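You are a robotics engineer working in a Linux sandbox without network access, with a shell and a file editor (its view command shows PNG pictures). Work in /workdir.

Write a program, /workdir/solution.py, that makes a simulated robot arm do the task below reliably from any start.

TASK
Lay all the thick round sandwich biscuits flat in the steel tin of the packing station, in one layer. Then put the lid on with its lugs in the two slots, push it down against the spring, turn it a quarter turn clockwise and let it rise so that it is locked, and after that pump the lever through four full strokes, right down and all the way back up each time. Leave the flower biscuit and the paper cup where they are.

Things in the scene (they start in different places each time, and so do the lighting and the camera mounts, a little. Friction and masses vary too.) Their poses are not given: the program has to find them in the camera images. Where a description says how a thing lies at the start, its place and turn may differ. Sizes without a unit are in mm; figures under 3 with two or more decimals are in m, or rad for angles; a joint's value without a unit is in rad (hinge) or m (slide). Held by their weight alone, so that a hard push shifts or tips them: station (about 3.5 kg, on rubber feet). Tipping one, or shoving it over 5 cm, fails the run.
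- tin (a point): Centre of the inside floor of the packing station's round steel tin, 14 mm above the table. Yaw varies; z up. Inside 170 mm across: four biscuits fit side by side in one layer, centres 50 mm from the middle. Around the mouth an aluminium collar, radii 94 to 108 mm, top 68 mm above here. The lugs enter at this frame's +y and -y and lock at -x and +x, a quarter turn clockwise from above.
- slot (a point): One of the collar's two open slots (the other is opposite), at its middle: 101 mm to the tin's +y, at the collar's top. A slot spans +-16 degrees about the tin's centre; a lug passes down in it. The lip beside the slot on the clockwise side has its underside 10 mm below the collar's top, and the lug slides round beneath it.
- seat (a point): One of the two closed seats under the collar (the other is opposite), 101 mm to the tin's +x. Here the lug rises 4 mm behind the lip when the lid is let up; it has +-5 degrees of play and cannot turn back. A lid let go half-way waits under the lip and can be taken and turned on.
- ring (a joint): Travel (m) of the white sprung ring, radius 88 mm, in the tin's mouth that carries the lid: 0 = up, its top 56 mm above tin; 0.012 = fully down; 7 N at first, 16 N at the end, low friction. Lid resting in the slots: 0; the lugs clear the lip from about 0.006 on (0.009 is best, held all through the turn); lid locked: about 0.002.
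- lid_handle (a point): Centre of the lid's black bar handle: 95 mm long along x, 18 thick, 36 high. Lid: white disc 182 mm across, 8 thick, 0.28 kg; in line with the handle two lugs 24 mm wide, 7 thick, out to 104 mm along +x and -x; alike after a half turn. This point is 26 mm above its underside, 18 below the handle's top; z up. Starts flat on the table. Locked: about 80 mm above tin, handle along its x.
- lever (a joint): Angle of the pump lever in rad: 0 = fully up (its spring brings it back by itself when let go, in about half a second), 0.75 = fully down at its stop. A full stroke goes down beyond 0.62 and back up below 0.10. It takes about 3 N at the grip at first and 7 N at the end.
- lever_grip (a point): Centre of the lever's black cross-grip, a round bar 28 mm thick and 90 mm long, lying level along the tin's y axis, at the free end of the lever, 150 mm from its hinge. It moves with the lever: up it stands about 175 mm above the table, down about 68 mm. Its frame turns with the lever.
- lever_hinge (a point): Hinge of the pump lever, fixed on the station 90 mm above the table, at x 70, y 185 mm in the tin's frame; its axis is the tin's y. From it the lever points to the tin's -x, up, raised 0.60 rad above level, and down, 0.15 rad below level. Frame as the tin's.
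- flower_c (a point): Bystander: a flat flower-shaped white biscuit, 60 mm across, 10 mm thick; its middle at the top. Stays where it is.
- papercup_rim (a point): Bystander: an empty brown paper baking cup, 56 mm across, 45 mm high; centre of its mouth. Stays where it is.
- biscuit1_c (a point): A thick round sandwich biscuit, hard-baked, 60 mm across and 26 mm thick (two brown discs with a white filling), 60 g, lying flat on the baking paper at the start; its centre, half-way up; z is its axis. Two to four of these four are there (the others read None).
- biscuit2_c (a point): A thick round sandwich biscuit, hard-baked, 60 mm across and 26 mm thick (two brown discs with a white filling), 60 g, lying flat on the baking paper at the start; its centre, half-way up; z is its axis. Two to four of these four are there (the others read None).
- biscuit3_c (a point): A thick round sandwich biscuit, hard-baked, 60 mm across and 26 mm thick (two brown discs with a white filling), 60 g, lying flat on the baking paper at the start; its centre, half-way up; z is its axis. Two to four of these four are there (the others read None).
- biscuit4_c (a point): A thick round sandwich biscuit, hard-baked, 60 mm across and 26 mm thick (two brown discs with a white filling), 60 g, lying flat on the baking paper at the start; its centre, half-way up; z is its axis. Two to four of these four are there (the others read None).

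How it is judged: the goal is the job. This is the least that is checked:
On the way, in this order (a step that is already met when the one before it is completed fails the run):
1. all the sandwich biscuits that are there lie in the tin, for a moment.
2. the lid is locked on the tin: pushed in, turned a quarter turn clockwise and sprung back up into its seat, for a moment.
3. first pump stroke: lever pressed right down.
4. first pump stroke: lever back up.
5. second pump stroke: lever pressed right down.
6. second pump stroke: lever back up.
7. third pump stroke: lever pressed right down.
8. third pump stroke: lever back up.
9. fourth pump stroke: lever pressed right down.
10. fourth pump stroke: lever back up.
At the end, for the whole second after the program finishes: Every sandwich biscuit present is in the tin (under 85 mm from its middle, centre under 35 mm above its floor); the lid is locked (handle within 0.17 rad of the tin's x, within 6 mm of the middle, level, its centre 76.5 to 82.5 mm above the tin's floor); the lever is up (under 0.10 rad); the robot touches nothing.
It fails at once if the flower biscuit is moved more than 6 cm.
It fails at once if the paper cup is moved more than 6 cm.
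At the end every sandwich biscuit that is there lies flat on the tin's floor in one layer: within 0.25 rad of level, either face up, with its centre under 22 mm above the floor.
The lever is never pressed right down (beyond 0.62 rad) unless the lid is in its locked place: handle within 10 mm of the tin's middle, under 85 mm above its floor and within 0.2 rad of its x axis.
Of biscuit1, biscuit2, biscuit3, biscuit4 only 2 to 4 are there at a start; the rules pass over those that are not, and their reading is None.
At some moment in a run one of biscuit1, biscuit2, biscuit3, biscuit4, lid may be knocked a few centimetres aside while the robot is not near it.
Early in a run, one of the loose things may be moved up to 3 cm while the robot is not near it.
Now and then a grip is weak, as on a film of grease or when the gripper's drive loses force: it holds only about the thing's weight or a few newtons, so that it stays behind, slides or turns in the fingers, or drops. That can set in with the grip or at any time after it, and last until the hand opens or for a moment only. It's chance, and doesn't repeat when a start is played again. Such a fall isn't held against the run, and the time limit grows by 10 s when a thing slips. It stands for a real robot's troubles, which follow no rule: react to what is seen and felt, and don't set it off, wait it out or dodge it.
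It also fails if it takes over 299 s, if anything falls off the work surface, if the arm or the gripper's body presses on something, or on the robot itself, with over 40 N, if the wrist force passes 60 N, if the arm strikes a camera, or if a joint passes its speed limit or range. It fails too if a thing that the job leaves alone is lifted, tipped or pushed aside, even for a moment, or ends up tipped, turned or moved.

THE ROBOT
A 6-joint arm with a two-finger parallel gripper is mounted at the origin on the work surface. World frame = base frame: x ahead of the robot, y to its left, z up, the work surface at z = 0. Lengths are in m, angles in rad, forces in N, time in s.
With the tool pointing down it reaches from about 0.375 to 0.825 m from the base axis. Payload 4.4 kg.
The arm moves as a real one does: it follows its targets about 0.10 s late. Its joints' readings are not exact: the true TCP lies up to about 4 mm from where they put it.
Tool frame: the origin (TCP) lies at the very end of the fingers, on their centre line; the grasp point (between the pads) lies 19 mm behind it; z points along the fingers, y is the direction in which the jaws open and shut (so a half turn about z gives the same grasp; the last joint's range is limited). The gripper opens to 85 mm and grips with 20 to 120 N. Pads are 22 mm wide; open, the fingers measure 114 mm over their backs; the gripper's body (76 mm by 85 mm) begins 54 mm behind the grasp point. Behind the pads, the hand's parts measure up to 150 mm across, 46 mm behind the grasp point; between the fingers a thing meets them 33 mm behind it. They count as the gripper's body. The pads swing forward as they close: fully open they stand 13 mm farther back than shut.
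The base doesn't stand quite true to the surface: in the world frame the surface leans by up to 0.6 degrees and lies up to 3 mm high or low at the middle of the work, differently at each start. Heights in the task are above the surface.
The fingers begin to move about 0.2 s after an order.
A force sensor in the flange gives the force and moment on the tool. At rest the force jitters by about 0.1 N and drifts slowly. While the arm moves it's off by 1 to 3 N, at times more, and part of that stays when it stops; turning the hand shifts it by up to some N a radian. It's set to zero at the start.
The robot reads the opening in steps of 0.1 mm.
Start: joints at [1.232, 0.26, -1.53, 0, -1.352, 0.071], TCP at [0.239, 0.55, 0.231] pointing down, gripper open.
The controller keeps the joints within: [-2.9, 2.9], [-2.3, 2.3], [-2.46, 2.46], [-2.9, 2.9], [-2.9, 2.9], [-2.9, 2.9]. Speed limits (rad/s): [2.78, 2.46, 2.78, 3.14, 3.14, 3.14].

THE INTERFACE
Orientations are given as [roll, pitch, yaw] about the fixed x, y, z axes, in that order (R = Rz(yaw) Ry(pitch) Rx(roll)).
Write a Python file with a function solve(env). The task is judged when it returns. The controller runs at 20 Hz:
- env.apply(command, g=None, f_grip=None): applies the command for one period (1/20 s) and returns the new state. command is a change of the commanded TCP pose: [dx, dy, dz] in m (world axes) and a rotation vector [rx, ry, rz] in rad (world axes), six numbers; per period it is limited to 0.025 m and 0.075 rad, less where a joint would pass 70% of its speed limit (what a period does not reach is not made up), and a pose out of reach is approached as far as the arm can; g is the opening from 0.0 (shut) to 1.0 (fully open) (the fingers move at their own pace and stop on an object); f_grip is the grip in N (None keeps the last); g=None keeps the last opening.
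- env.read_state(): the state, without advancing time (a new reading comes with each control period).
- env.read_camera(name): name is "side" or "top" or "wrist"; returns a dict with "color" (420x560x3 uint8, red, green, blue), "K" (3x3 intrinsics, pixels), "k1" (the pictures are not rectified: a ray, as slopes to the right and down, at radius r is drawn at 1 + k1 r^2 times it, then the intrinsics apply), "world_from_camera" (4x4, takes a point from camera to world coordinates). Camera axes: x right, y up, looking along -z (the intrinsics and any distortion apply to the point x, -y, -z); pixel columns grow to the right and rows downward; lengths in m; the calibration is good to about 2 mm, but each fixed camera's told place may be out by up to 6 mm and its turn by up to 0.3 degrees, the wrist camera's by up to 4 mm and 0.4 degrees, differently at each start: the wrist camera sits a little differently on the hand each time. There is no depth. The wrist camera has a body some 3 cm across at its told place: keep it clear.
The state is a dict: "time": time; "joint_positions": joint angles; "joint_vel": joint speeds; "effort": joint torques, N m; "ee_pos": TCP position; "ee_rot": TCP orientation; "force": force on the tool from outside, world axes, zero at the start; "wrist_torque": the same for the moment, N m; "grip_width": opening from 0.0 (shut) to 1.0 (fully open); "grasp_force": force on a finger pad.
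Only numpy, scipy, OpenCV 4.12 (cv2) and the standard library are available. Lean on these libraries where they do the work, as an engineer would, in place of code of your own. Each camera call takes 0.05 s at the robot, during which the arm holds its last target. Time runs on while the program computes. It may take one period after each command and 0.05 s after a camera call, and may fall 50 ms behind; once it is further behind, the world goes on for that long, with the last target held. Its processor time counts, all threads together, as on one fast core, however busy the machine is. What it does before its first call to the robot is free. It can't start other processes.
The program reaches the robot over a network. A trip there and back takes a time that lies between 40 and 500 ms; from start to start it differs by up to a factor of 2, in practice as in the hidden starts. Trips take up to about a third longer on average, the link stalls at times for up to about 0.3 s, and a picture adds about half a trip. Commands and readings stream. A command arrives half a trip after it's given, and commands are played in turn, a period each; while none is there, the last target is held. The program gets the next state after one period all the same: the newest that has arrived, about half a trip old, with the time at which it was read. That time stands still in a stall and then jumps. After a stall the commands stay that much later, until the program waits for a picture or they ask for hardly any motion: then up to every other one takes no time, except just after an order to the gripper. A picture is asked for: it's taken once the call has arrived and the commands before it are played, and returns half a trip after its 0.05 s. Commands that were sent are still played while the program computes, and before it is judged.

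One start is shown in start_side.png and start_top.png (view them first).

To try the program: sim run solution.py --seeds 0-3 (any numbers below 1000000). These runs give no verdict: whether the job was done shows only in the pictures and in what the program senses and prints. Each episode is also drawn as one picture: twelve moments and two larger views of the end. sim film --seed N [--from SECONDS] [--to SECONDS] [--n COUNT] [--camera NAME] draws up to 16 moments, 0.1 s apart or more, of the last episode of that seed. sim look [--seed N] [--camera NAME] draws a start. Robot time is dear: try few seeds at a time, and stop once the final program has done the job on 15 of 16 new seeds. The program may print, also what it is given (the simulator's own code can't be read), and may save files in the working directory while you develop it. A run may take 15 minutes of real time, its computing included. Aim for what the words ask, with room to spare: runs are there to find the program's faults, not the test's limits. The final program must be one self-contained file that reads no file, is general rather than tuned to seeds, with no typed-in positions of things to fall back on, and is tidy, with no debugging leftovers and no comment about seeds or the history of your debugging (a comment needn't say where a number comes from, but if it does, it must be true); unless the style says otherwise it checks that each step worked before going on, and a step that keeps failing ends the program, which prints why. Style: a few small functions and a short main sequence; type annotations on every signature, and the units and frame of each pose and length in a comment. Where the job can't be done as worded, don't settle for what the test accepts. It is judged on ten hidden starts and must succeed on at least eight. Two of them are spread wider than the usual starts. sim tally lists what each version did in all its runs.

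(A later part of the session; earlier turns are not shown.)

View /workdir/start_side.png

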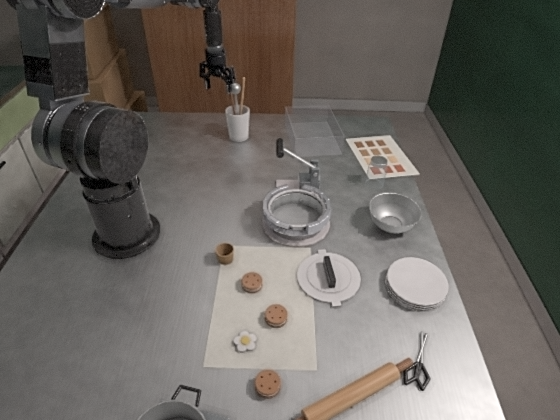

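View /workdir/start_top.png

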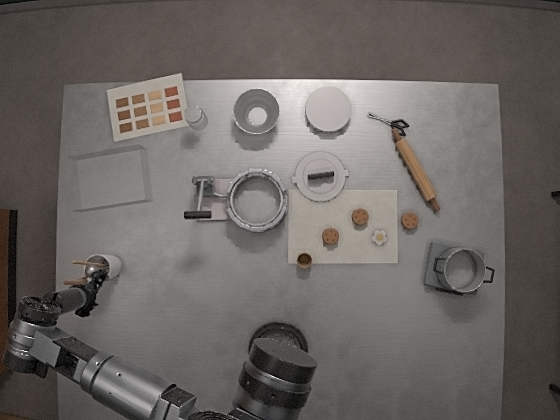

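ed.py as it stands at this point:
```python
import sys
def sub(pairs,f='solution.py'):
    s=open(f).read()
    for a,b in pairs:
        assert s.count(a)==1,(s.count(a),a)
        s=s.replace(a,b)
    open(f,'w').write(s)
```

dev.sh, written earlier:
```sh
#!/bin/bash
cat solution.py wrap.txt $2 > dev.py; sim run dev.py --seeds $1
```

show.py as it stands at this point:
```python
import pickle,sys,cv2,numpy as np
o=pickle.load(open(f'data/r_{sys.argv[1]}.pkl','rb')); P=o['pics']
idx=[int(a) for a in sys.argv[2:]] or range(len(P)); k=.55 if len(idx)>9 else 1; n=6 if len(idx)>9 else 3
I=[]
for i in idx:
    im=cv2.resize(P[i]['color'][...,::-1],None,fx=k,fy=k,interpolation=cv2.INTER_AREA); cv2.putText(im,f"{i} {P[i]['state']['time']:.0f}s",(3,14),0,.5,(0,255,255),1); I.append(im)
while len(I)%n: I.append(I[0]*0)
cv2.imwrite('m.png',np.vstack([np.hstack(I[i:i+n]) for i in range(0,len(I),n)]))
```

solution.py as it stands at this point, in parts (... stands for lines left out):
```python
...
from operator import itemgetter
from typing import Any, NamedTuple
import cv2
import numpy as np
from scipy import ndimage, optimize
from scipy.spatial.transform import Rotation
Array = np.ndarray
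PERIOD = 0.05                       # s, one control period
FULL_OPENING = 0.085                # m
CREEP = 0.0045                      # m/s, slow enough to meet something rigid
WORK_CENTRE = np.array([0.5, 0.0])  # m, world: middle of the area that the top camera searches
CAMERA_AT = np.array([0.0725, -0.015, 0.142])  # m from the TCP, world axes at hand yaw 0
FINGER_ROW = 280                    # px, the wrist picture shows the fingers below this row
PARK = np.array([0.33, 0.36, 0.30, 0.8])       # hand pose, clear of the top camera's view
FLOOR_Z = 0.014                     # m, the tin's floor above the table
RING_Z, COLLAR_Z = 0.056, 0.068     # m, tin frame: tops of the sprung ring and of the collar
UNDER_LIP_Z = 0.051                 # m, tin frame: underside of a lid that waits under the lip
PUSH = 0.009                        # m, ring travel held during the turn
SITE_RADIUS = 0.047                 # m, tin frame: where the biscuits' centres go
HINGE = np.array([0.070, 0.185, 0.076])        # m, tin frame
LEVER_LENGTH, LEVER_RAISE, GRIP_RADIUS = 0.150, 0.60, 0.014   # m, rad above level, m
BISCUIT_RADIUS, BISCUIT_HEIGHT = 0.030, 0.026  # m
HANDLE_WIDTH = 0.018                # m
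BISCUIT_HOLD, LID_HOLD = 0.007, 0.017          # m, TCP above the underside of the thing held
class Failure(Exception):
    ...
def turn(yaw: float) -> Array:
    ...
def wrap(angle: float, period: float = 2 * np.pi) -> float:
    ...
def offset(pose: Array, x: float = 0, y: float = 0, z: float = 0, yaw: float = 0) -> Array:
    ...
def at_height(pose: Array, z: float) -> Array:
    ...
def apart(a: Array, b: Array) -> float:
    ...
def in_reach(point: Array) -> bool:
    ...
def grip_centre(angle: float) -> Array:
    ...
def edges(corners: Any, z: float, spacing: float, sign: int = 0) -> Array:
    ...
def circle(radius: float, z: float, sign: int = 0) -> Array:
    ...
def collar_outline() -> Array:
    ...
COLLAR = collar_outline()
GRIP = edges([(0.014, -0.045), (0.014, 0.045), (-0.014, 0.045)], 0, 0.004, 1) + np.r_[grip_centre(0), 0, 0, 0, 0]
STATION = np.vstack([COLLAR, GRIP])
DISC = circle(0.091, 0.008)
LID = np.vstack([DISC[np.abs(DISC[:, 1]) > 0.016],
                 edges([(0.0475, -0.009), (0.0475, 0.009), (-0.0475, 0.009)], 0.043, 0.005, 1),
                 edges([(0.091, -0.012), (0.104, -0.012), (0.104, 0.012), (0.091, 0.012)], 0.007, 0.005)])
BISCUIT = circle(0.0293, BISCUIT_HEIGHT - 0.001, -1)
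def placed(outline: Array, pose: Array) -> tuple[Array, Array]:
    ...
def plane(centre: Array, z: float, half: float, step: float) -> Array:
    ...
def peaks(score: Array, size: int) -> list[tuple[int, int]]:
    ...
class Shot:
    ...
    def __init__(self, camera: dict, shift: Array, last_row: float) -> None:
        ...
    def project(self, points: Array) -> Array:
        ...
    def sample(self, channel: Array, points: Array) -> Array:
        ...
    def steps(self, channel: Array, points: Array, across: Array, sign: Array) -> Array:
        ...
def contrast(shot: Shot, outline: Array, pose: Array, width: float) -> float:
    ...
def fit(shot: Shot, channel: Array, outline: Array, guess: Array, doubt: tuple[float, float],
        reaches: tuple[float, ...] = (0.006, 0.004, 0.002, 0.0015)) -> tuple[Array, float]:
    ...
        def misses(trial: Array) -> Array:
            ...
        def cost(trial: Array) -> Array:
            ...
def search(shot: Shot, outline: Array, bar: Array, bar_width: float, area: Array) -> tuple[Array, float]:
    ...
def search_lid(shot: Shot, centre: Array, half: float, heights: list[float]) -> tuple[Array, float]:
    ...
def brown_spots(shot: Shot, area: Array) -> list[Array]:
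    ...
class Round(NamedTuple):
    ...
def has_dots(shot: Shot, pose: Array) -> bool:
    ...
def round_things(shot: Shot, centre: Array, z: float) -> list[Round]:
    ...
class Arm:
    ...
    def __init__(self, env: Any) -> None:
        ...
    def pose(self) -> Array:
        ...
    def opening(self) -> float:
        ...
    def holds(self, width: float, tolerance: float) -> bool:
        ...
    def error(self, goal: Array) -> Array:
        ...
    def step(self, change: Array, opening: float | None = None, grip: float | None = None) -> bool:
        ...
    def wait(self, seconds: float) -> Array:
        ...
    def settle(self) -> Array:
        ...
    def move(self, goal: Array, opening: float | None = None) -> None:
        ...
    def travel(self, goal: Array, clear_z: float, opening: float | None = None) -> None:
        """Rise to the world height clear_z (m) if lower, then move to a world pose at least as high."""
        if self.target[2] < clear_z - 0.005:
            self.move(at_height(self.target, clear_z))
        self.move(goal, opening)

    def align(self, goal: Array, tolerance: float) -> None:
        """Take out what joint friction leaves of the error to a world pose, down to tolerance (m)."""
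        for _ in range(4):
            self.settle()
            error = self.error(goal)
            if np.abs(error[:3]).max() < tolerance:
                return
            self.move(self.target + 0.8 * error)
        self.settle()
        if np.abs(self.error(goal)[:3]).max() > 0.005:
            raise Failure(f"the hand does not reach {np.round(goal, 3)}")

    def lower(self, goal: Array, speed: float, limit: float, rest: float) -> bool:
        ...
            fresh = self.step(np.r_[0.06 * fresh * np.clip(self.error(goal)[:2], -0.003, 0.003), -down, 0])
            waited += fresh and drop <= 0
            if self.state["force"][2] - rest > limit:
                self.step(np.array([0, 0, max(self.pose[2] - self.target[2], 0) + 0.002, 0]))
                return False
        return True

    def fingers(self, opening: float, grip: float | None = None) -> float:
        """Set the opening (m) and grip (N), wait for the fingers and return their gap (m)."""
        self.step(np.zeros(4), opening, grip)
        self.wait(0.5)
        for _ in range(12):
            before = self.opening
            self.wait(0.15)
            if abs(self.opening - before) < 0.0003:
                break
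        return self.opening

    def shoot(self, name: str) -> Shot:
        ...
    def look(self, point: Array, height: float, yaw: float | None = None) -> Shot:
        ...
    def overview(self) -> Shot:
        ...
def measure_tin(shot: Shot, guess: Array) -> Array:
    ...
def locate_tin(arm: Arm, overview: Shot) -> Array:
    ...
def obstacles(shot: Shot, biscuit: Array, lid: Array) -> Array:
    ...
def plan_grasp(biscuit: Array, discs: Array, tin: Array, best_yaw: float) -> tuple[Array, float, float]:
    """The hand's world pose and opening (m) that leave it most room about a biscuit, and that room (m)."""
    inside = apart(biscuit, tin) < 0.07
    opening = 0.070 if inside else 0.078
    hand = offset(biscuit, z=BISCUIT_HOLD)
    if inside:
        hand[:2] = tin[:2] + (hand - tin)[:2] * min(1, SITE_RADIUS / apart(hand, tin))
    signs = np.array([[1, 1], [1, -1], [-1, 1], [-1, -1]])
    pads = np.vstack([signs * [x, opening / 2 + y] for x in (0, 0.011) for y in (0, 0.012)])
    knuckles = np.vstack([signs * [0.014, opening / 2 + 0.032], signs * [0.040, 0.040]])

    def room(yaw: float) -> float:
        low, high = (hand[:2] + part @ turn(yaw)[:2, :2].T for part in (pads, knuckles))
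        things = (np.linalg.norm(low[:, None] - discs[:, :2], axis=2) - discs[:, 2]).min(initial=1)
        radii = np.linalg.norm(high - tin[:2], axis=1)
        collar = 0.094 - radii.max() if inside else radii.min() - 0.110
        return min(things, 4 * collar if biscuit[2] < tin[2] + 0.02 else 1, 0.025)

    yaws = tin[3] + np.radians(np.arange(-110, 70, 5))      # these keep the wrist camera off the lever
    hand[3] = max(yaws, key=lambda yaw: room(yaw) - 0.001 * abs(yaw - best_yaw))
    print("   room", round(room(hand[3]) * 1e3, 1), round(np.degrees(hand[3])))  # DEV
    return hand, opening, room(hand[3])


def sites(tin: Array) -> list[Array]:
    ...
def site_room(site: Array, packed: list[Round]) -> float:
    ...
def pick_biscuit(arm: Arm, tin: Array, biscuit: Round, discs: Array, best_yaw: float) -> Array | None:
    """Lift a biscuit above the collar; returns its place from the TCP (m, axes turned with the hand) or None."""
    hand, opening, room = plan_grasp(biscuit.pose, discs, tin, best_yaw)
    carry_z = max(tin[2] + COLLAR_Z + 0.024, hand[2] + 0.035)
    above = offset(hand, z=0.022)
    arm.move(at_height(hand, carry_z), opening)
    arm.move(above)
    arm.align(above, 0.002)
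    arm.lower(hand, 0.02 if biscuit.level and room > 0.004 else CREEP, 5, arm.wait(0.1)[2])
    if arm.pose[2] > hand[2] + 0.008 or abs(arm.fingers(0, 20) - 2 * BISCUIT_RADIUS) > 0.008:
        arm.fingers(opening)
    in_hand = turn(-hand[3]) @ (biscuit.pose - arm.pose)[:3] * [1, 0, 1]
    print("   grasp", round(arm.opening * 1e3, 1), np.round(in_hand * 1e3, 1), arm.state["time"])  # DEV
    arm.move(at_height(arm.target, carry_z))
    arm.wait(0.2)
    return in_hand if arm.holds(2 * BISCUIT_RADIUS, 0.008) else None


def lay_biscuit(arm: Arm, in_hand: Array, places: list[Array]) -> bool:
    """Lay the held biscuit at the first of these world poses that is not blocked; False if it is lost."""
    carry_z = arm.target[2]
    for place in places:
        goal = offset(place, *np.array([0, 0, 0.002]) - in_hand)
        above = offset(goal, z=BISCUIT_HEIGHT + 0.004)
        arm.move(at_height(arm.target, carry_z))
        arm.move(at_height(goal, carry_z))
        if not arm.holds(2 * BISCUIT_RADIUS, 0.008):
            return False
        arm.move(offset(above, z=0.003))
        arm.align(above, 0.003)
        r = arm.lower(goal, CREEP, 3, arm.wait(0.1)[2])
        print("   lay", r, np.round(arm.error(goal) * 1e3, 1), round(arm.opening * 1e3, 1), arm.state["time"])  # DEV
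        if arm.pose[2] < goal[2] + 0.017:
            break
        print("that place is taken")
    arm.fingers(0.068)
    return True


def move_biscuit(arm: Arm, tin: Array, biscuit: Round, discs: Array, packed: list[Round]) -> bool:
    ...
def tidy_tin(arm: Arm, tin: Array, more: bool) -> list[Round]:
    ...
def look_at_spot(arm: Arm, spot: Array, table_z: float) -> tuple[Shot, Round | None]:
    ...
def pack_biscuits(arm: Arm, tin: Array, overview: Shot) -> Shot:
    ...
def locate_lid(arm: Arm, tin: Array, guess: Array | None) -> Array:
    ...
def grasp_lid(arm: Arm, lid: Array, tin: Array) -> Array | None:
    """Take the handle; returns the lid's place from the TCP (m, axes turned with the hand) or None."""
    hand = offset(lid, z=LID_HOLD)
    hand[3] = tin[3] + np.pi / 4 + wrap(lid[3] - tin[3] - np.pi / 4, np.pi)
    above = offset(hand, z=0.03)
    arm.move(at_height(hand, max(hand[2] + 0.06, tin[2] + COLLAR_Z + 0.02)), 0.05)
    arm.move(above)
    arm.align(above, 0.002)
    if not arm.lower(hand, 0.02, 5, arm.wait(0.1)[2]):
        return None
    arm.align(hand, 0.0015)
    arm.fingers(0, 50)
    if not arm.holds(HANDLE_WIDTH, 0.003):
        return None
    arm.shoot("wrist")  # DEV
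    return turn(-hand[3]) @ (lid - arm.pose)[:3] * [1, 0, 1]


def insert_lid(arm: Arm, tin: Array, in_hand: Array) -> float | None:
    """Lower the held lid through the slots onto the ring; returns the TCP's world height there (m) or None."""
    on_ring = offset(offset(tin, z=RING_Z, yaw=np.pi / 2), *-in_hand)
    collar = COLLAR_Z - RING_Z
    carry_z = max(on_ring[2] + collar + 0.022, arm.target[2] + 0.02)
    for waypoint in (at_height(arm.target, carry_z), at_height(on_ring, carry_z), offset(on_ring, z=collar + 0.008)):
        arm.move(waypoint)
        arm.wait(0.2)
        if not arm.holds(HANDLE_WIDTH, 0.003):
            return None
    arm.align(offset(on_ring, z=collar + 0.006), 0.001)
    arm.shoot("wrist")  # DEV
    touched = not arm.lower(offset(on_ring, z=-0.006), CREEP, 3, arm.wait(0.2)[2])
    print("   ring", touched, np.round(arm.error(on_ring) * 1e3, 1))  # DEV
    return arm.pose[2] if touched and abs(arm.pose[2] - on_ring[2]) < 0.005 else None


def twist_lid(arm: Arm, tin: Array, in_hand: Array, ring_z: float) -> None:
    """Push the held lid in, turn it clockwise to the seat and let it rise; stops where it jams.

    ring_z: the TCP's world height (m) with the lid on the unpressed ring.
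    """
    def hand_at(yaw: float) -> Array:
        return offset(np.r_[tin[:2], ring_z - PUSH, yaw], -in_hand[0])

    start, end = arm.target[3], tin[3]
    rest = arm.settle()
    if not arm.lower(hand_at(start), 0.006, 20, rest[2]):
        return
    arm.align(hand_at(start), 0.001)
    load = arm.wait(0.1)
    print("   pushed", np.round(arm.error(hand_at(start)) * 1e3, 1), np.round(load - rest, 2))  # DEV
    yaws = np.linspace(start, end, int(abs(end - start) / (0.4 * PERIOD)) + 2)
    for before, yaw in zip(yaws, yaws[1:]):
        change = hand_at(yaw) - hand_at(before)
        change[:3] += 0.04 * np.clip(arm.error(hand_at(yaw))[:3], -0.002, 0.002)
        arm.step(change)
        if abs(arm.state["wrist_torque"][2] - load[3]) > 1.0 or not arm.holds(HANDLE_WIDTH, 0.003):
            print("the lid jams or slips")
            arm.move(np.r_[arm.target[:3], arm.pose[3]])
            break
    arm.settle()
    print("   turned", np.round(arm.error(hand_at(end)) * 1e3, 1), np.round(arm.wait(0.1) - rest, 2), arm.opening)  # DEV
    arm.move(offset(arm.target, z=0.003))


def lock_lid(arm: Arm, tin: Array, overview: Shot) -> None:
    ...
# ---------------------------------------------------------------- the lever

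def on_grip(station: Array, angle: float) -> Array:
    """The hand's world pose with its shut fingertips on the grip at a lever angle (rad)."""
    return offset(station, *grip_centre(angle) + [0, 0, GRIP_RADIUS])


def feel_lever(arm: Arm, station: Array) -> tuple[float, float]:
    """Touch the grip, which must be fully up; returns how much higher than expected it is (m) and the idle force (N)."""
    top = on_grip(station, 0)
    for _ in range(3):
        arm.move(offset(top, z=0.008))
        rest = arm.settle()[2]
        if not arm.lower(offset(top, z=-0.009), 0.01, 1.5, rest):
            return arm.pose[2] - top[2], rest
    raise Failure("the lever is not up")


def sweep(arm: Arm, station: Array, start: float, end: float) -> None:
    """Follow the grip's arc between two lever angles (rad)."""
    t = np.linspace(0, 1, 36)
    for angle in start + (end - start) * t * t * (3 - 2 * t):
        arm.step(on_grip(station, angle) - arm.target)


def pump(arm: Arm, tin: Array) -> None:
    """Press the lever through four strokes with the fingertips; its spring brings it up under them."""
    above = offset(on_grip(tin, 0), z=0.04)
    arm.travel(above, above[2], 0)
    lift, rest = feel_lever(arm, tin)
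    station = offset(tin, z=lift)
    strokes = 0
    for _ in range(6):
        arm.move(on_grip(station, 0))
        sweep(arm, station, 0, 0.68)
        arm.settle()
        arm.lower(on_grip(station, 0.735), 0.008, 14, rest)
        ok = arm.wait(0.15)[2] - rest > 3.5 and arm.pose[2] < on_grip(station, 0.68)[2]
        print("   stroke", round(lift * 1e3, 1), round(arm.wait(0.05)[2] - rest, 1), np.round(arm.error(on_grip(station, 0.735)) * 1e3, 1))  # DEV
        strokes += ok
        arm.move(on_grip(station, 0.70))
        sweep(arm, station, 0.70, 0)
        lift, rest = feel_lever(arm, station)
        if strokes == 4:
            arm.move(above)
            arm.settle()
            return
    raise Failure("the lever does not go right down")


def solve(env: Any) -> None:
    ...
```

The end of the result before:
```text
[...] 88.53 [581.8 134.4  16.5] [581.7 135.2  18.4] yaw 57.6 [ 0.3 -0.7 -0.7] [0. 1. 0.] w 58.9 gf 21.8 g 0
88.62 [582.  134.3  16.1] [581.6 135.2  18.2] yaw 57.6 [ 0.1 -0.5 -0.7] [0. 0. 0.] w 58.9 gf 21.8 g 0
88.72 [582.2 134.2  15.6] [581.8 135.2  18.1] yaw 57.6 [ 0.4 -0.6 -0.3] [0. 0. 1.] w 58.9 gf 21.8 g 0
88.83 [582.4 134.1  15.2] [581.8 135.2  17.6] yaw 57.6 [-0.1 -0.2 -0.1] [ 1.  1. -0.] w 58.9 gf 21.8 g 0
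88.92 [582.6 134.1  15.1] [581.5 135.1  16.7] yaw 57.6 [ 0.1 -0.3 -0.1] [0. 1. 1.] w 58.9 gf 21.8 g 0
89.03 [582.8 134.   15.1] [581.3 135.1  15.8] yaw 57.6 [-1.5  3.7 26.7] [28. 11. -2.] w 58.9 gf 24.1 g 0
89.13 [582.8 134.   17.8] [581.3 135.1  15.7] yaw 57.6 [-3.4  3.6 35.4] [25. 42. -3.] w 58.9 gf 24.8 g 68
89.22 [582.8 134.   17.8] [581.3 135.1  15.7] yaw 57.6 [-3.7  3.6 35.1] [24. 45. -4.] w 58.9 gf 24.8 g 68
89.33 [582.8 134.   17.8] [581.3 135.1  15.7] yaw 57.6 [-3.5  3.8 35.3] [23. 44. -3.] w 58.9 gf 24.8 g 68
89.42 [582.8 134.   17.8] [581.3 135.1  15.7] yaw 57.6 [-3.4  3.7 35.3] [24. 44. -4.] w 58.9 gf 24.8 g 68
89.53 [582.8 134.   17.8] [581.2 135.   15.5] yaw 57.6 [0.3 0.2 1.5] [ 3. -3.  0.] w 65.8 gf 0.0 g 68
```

```bash
cd /workdir; cat > plot.py <<'E'
import pickle,sys,numpy as np,cv2
o=pickle.load(open(f'data/r_{sys.argv[1]}.pkl','rb')); L=o['log']; p0=np.array(o['pics'][0]['state']['ee_pos']); out=[]
for a in sys.argv[2:]:
    t0,t1=map(float,a.split(':')); M=L[(L[:,0]>=t0)&(L[:,0]<=t1)]; im=np.full((420,600,3),255,'u1')
    for y in range(10,420,20): cv2.line(im,(0,y),(600,y),(225,)*3)
    X=(M[:,0]-t0)/(t1-t0)*600
    def pl(v,c,w): cv2.polylines(im,[np.c_[X,np.clip(v,-999,999)].astype('i4')],False,c,w,cv2.LINE_AA)
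    for k,c,y0 in((0,(0,0,255),110),(1,(0,160,0),270)):
        ref=np.median(M[:,5+k]); pl(y0-(M[:,5+k]-ref)*2e4,c,2); pl(y0-(M[:,1+k]+p0[k]-ref)*2e4,c,1)
    z=M[:,7].min(); pl(410-(M[:,7]-z)*1e4,(255,0,0),2); pl(410-(M[:,3]+p0[2]-z)*1e4,(255,0,0),1); pl(390-M[:,13]*5,(0,0,0),1)
    cv2.putText(im,a,(5,20),0,.6,(0,0,0)); out.append(im)
while len(out)%3: out.append(im*0)
cv2.imwrite('m.png',np.vstack([np.hstack(out[i:i+3]) for i in range(0,len(out),3)]))
E
python3 plot.py 427668 24:33 54:63 81:90 105:114 128:137 163:180
```

View /workdir/m.png

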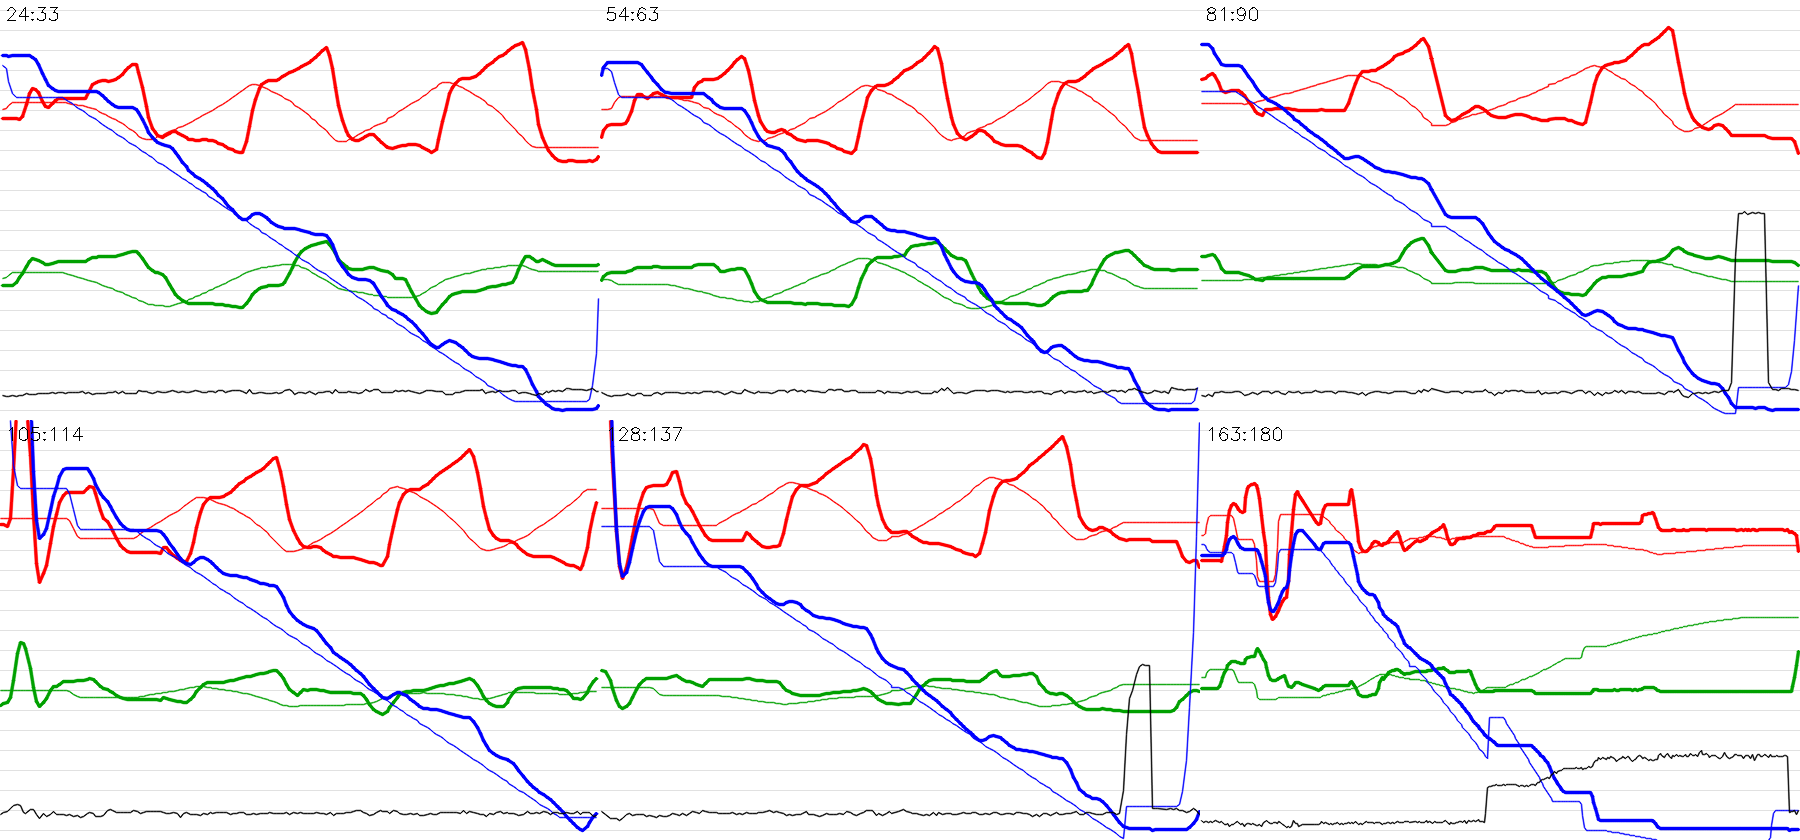

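```bash
cd /workdir; cat solution.py > x.py; cat >> x.py <<'E'
def solve(env):
    np.set_printoptions(precision=1,suppress=True,linewidth=200)
    arm=Arm(env); arm.move(offset(arm.target,z=.08))
    def glide(goal,T):
        ch=goal-arm.target; t=np.linspace(0,1,int(T/PERIOD)+1)
        for p in np.diff(t**3*(10-15*t+6*t*t)): arm.step(p*ch)
    for G in (np.array([.5,.1,.16,1.4]),np.array([.58,.05,.16,1.4])):
      for mode in range(3):
        arm.move(G+[.12,-.2,.02,-.6]); arm.wait(.2)
        if mode==0: arm.move(G+[0,0,.016,0]); arm.move(G)
        if mode==1: arm.move(G+[0,0,.016,0]); glide(G,1.2)
        if mode==2: arm.move(G+[.006,-.008,.016,0]); glide(G,1.4)
        arm.wait(.4); E=[]
        for i in range(130):
            arm.step(np.array([0,0,-CREEP*PERIOD,0])); E.append((arm.pose-arm.target)[:3]*1e3)
        print(mode); print(np.array(E)[::6].T)
E
sim run x.py --seeds 14
```

```text
seed 14: ran (68.23 s)
  peaks (forces smoothed over 0.04 s; joint_speed as a share of its limit): {'wrist_N': 1.45, 'joint_speed': 0.3}
  printed:
    0
    [[-2.  -1.7 -0.3  0.6  1.6  2.2  0.   0.3  0.1  0.1  0.1  0.1  0.1  0.1  0.1  0.1  0.1  0.1  0.1  0.1  0.1  0.1]
     [-0.9 -0.8  0.2  0.6  0.9  1.   0.4  0.5  0.4  0.4  0.4  0.4  0.4  0.4  0.4  0.4  0.4  0.4  0.4  0.4  0.4  0.4]
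     [-2.6 -1.3  1.5  2.8  4.2  4.5  1.6  2.1  1.7  1.8  1.8  1.8  1.8  1.8  1.8  1.8  1.8  1.8  1.8  1.8  1.8  1.8]]
    1
    [[ 0.1  0.1  0.1  0.1  0.2  0.1  0.2  0.1  0.1  0.1  0.1  0.1  0.1  0.1  0.3  0.3  0.3  0.3  0.2  0.2  0.2  0.2]
     [ 0.1  0.1  0.1  0.1  0.1  0.1  0.1  0.1  0.1  0.1  0.1  0.1  0.1  0.1 -0.2 -0.2 -0.2 -0.2  0.   0.2  0.2  0.2]
     [ 0.6  2.   2.1  1.6  1.9  1.7  1.9  1.8  1.8  1.8  1.8  1.8  1.8  1.8  1.9  1.8  1.9  1.8  1.9  1.9  1.9  1.9]]
    2
    [[ 0.1  0.1 -0.1  0.1  0.1  0.1  0.1  0.1  0.1  0.1  0.1  0.1  0.1  0.1  0.1  0.1  0.2  0.2  0.2  0.2  0.2  0.2]
     [ 0.4  0.4  0.3  0.4  0.4  0.4  0.4  0.4  0.4  0.4  0.4  0.4  0.4  0.4  0.4  0.4 -0.  -0.  -0.  -0.  -0.  -0. ]
     [ 0.7  2.1  1.9  1.6  1.9  1.8  1.8  1.8  1.8  1.8  1.8  1.8  1.8  1.8  1.8  1.8  1.9  1.9  1.9  1.9  2.1  2.2]]
    0
    [[-2.3 -1.8 -0.3  0.5  1.5  2.   0.1  0.3  0.   0.1  0.1  0.1  0.1  0.1  0.1  0.1  0.1  0.1  0.1  0.1  0.1  0.1]
     [-0.5 -0.4 -0.1  0.6  0.8  0.9  0.6  0.6  0.6  0.6  0.6  0.6  0.6  0.6  0.6  0.6  0.6  0.6  0.6  0.6  0.6  0.6]
     [-3.5 -1.5  1.7  3.1  4.4  4.5  1.7  2.2  1.8  2.   1.9  1.9  1.9  1.9  1.9  1.9  1.9  1.9  1.9  1.9  1.9  1.9]]
    1
    [[ 0.1  0.   0.3 -0.   0.1  0.1  0.1  0.1  0.1  0.1  0.1  0.1  0.1  0.1  0.1  0.1  0.1  0.1  0.1  0.1  0.1  0.1]
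     [ 0.   0.5  0.5  0.5  0.5  0.5  0.5  0.5  0.5  0.5  0.5  0.5  0.5  0.5  0.5  0.5  0.5  0.5  0.5  0.1 -0.  -0. ]
     [ 0.7  2.   2.5  1.6  2.   2.   1.9  1.9  1.9  1.9  1.9  1.9  1.9  1.9  1.9  1.9  1.9  1.9  1.9  1.9  1.9  1.9]]
    2
    [[ 0.2  0.1  0.   0.   0.1  0.   0.1  0.   0.2 -0.1  0.4 -0.1  0.5 -0.2  0.4 -0.3  0.3 -0.4  0.2 -0.3  0.2  0.2]
     [-0.   0.4  0.4  0.4  0.4  0.4  0.4  0.4  0.4  0.4  0.5  0.4  0.5  0.4  0.5  0.4  0.5  0.4  0.4  0.4  0.   0. ]
     [ 1.   2.2  1.9  1.7  2.   1.8  1.9  1.8  2.   1.8  2.1  1.7  2.3  1.6  2.2  1.6  2.2  1.6  2.   1.6  2.   2.1]]
seed 14 drawn, picture: /workdir/pics/film_8_14.png
1 run
```

```bash
cd /workdir; cat > new.py <<'E'
    def move(self, goal: Array, opening: float | None = None, seconds: float = 0.2) -> None:
        """Move through free space to a world pose in no less than `seconds`, meanwhile setting the opening (m)."""
        change = goal - self.target
        if np.abs(change).max() < 1e-6 and opening is None:
            return
        length, angle = np.linalg.norm(change[:3]), abs(change[3])
        seconds = max(seconds, length / 0.19, angle / 0.7, angle + length / 0.38, np.sqrt(length / 0.15))
        t = np.linspace(0, 1, int(seconds / PERIOD) + 1)
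        for part in np.diff(t ** 3 * (10 - 15 * t + 6 * t * t)):
            self.step(part * change, opening)
            opening = None

    def travel(self, goal: Array, clear_z: float, opening: float | None = None) -> None:
        """Rise to the world height clear_z (m) if lower, then move to a world pose at least as high."""
        if self.target[2] < clear_z - 0.005:
            self.move(at_height(self.target, clear_z))
        self.move(goal, opening)

    def arrive(self, goal: Array) -> float:
        """Come down gently onto a world pose, so that joint friction leaves no error; returns the idle force z (N)."""
        for _ in range(3):
            self.move(offset(goal, z=0.016))
            self.move(goal, seconds=1.2)
            rest = self.settle()[2]
            if np.abs(self.error(goal)[:3]).max() < 0.002:
                return rest
            print("   off", np.round(self.error(goal) * 1e3, 1))  # DEV
            self.target = goal - self.error(goal)       # the controller has cut a command short
        raise Failure(f"the hand does not reach {np.round(goal, 3)}")

    def lower(self, goal: Array, speed: float, limit: float, rest: float) -> bool:
        """Go straight to a lower world pose at speed (m/s).

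        If the upward force exceeds its idle value `rest` by limit (N), back off and return False.
        """
        waited, fresh = 0, True
        while waited < 8:
            change = goal - self.target
            left = np.linalg.norm(change[:3])
            stride = min(speed, np.sqrt(0.05 * left)) * PERIOD * fresh     # nothing is sent blind in a stall
            fresh = self.step(change * min(1, stride / max(left, 1e-9)))
            waited += fresh and left < 1e-6
            if self.state["force"][2] - rest > limit:
                self.step(np.array([0, 0, max(self.pose[2] - self.target[2], 0) + 0.004, 0]))
                return False
        return True

E
cat > new2.py <<'E'
def feel_lever(arm: Arm, station: Array) -> tuple[float, float]:
    """Touch the grip, which must be fully up; returns how much higher than expected it is (m) and the idle force (N)."""
    for _ in range(3):
        arm.move(on_grip(station, -0.08), seconds=0.6)
        rest = arm.settle()[2]
        if not arm.lower(on_grip(station, 0.075), 0.015, 1.5, rest):
            return arm.pose[2] - on_grip(station, 0)[2], rest
    raise Failure("the lever is not up")


E
python3 - <<'E'
from ed import sub
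s=open('solution.py').read()
s=s[:s.index('    def move(')]+open('new.py').read()+s[s.index('    def fingers('):]
s=s[:s.index('def feel_lever(')]+open('new2.py').read()+s[s.index('def sweep('):]
open('solution.py','w').write(s)
sub([('''    above = offset(hand, z=0.022)
    arm.move(at_height(hand, carry_z), opening)
    arm.move(above)
    arm.align(above, 0.002)
    arm.lower(hand, 0.02 if biscuit.level and room > 0.004 else CREEP, 5, arm.wait(0.1)[2])
''','''    arm.move(at_height(hand, carry_z), opening)
    rest = arm.arrive(offset(hand, z=0.016))
    arm.lower(hand, 0.02 if biscuit.level and room > 0.004 else CREEP, 5, rest)
'''),
('''        above = offset(goal, z=BISCUIT_HEIGHT + 0.004)
''',''),
('''        arm.move(offset(above, z=0.003))
        arm.align(above, 0.003)
        r = arm.lower(goal, CREEP, 3, arm.wait(0.1)[2])
''','''        r = arm.lower(goal, CREEP, 3, arm.arrive(offset(goal, z=BISCUIT_HEIGHT + 0.002)))
'''),
('''    knuckles = np.vstack([signs * [0.014, opening / 2 + 0.032], signs * [0.040, 0.040]])
''','''    knuckles = signs * [0.014, opening / 2 + 0.032]
    knuckles = knuckles if inside else np.vstack([knuckles, signs * [0.038, 0.043]])   # outside, the body is low too
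'''),
('4 * collar if','3 * collar if'),
('''    above = offset(hand, z=0.03)
''',''),
('''    arm.move(above)
    arm.align(above, 0.002)
    if not arm.lower(hand, 0.02, 5, arm.wait(0.1)[2]):
        return None
    arm.align(hand, 0.0015)
''','''    if not arm.lower(hand, 0.02, 5, arm.arrive(offset(hand, z=0.03))):
        return None
'''),
(''', at_height(on_ring, carry_z), offset(on_ring, z=collar + 0.008)):''',''', at_height(on_ring, carry_z)):'''),
('''    arm.align(offset(on_ring, z=collar + 0.006), 0.001)
    arm.shoot("wrist")  # DEV
    touched = not arm.lower(offset(on_ring, z=-0.006), CREEP, 3, arm.wait(0.2)[2])
''','''    rest = arm.arrive(offset(on_ring, z=collar + 0.006))
    arm.shoot("wrist")  # DEV
    touched = not arm.lower(offset(on_ring, z=-0.006), CREEP, 3, rest)
'''),
('''    arm.align(hand_at(start), 0.001)
''',''),
('''    for before, yaw in zip(yaws, yaws[1:]):
        change = hand_at(yaw) - hand_at(before)
        change[:3] += 0.04 * np.clip(arm.error(hand_at(yaw))[:3], -0.002, 0.002)
        arm.step(change)
''','''    for yaw in yaws:
        arm.step(hand_at(yaw) - arm.target)
'''),
('''    above = offset(on_grip(tin, 0), z=0.04)
    arm.travel(above, above[2], 0)
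''','''    above = offset(on_grip(tin, -0.08), z=0.035)
    arm.travel(above, above[2], 0)
    arm.arrive(on_grip(tin, -0.08))
'''),
('''        arm.move(on_grip(station, 0))
        sweep(arm, station, 0, 0.68)
        arm.settle()
        arm.lower(on_grip(station, 0.735), 0.008, 14, rest)''','''        arm.move(on_grip(station, 0))
        sweep(arm, station, 0, 0.66)
        arm.lower(on_grip(station, 0.735), 0.012, 14, rest)'''),
])
E
./dev.sh 2,7,31
```

```text
seed 2: ran (161.29 s, 1.61 s of it while the program computed)
  peaks (forces smoothed over 0.04 s; joint_speed as a share of its limit): {'wrist_N': 32.51, 'joint_speed': 0.56}
  printed:
       station [ 524.8  140.1   14.  -244.9] 0.81
       tin [ 516.9  136.7   10.  -238.3] 0.79
       tin [ 514.3  141.4   10.3 -235.9] 0.89
       spots [[0.548, -0.189, 0.026], [0.35, -0.279, 0.026], [0.467, -0.108, 0.026], [0.374, -0.174, 0.026]] 10.0
       round [ 541.3 -188.1   -7.7] 1.0 True
       round [ 461.3 -106.5   -7.2] 1.0 True
       round [ 373.  -166.    -3.9] 0.2 False
       room 25.0 26
       grasp 59.1 [-0.7 -0.  -7.8] 21.1833
       lay True [-0.5 -0.2 -0.7  0.7] 58.9 32.7333
       round [556.  164.3   8.7] 1.0 True
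       round [ 540.6 -187.1   -6.7] 1.0 True
       room 25.0 -59
       grasp 59.1 [ 0.  -0.  -7.5] 46.7333
       lay True [-0.5 -0.3 -0.7  0.8] 58.9 58.3333
       round [487.5 175.9  13. ] 1.0 True
       round [556.4 164.4   8.8] 1.0 True
       round [ 365.7 -173.3   -0.6] 1.0 False
       round [ 343.7 -278.4   -8. ] 1.0 True
       room 25.0 -59
       grasp 59.1 [ 0.2 -0.  -7.6] 74.0583
       lay True [-0.5  0.1 -0.7  0.2] 58.9 85.9583
       round [487.6 175.8  13.1] 0.98 True
       round [556.4 164.2   9.1] 1.0 True
       round [537.1  96.2  10. ] 1.0 True
       spots [] 92.7
       lid [  657.4   -49.1    -4.6 -2311. ] 0.88 0.87 96.6833
       ring True [ 0.2 -0.1 -0.9  0.7]
       pushed [-2.5 -1.7 -2.4 -0.3] [-1.900e-01  1.470e+00  1.202e+01  1.000e-02]
       turned [-2.1 -2.3 -2.4 -6.3] [-2.92 -1.91 12.04  0.19] 0.017181147540983606
       lid [ 517.3  140.9   65.  2912. ] 0.62 0.69 123.85
       stroke 2.9 6.4 [ 1.4 -1.4 -4.1 -0.6]
       stroke 0.1 7.2 [-1.5 -0.9 -3.6  0.3]
       stroke 0.6 7.2 [-1.1 -2.1 -3.8 -0.1]
       stroke 5.4 6.9 [ 1.3 -1.  -1.6 -1.3]
    done
    rec 429
seed 7: ran (163.15 s, 1.82 s of it while the program computed)
  peaks (forces smoothed over 0.04 s; joint_speed as a share of its limit): {'wrist_N': 28.15, 'joint_speed': 0.58}
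  printed:
       station [ 462.1   45.    13.9 -236.5] 0.76
       tin [ 470.7   46.5   14.1 -156.1] 0.81
       tin [ 472.9   47.1   13.6 -159.4] 0.88
       spots [[0.374, -0.363, 0.026], [0.497, -0.327, 0.026], [0.524, -0.198, 0.026], [0.482, -0.123, 0.026]] 10.25
       round [ 522.8 -195.9   -4.8] 1.0 True
       round [ 475.9 -122.4    2.4] 1.0 False
       round [ 472.4 -117.6    2.6] 1.0 False
       round [ 522.  -195.4   -4.3] 1.0 True
       room 25.0 -14
       grasp 59.1 [-0.2 -0.  -7.6] 23.425
       lay True [ 0.3  0.1 -0.2  0.8] 58.8 34.725
       round [509.3  75.4  12.7] 1.0 True
       round [ 492.6 -327.2   -6.3] 1.0 True
       room 25.0 -54
       grasp 59.1 [ 0.  -0.  -7.6] 47.775
       lay True [-0.1 -0.2 -0.5  0.9] 58.9 59.725
       round [441.   82.8  14. ] 1.0 True
       round [509.2  74.9  14. ] 1.0 True
       round [ 319.8 -388.    -6. ] 1.0 True
       round [ 320.4 -386.9   -5.2] 1.0 True
       room 25.0 -54
       grasp 58.9 [-0.  -0.  -7.7] 74.3417
       lay True [ 0.2  0.2 -0.3  0.2] 58.8 86.3
       round [441.   82.6  14.7] 1.0 True
       round [509.2  75.   13.6] 1.0 True
       round [498.   7.  14.] 1.0 True
       spots [] 93.1083
       lid [ 670.7 -207.1   -2.7 1735.2] 0.81 0.82 97.6333
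       ring True [ 0.2 -0.2  0.6  0.8]
       pushed [-0.6 -0.3 -1.   0.8] [-0.89  1.99  5.42  0.  ]
       turned [-0.3 -0.8 -1.  -1.2] [-0.98 -5.21  5.4   0.18] 0.01705573770491803
       lid [ 471.    47.3   67.8 2988.9] 0.6 0.82 124.5167
       stroke 1.7 6.6 [ 2.1 -1.1 -2.6  0.1]
       stroke -1.0 7.0 [-1.4  0.  -3.1  1.3]
       stroke -0.7 7.4 [-1.2 -0.9 -3.2  1. ]
       stroke -0.6 6.9 [-1.1 -0.9 -3.1  1. ]
    done
    rec 5808
seed 31: ran (189.81 s, 1.83 s of it while the program computed)
  peaks (forces smoothed over 0.04 s; joint_speed as a share of its limit): {'wrist_N': 24.89, 'joint_speed': 0.56}
  printed:
       station [461.7 203.9  14.2 -23.5] 0.78
       tin [456.3 202.6  11.7 -18. ] 0.91
       tin [447.7 197.   11.7 -12.8] 0.81
       spots [[0.62, -0.342, 0.026], [0.494, -0.375, 0.026], [0.413, -0.261, 0.026], [0.416, -0.147, 0.026], [0.437, -0.462, 0.026]] 9.425
       round [ 402.6 -149.4   -7.6] 1.0 True
       room 25.0 44
       grasp 59.1 [-0.3 -0.  -7.5] 19.4417
       lay True [ 0.1  0.5 -0.2 -0.1] 58.9 31.2917
       round [484.8 233.6  10.3] 1.0 True
       round [ 484.  -380.2   -5.9] 1.0 True
       round [ 401.4 -265.3   -6.4] 1.0 True
       room 25.0 -46
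       grasp 59.1 [ 0.2 -0.  -7.5] 44.6083
       lay True [-0.1  0.3 -0.3  0.1] 58.9 57.0583
       round [416.9 230.2  13.4] 1.0 True
       round [485.3 233.8  12.1] 1.0 True
       round [ 744.  -456.5  -12.3] 0.35 False
       round [ 608.9 -343.3   -4.3] 1.0 True
       room 25.0 -46
       grasp 58.9 [ 0.1 -0.  -7.6] 71.1083
       lay True [ 0.5  0.1 -0.1  0.9] 58.9 83.5583
       round [416.6 230.4  12.6] 1.0 True
       round [485.3 233.8  11.6] 1.0 True
       round [482.8 163.6  13.3] 1.0 True
       round [ 483.2 -378.7   -5.8] 1.0 True
       room 25.0 44
       grasp 59.1 [-0.4 -0.  -7.5] 95.675
       lay True [-0.1  0.2 -0.4  0.1] 58.9 108.2333
       round [481.9 163.6  14.4] 1.0 True
       round [418.6 167.4  12.7] 1.0 True
       round [415.8 230.3  11.7] 1.0 True
       round [484.7 233.5  11.3] 1.0 True
       round [ 4.235e+02 -4.603e+02  4.000e-01] 1.0 False
       spots [] 120.9917
       lid [  598.7  -150.3    -2.3 -2057.1] 0.66 0.75 124.9917
       ring True [-0.4  0.  -0.7  0.1]
       pushed [-2.2 -0.9 -1.9  0.1] [ 4.100e-01 -7.000e-02  1.233e+01 -1.000e-02]
       turned [-2.  -1.1 -1.9 -1.8] [ 1.42 -3.57 12.42  0.31] 0.017181147540983606
       lid [454.1 200.3  66.7 -12.4] 0.44 0.65 151.55
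       stroke 1.6 6.4 [ 0.9 -1.  -3.9 -1.1]
       stroke 0.1 7.4 [-0.3 -2.2 -3.4 -0.2]
       stroke -0.2 6.8 [-1.4 -2.1 -4.2 -0.5]
       stroke 0.3 7.0 [-0.2 -2.1 -3.4 -0.2]
    done
    rec 6133
seed 2 drawn, picture: /workdir/pics/film_11_2.png
seed 7 drawn, picture: /workdir/pics/film_11_7.png
seed 31 drawn, picture: /workdir/pics/film_11_31.png
3 run
```

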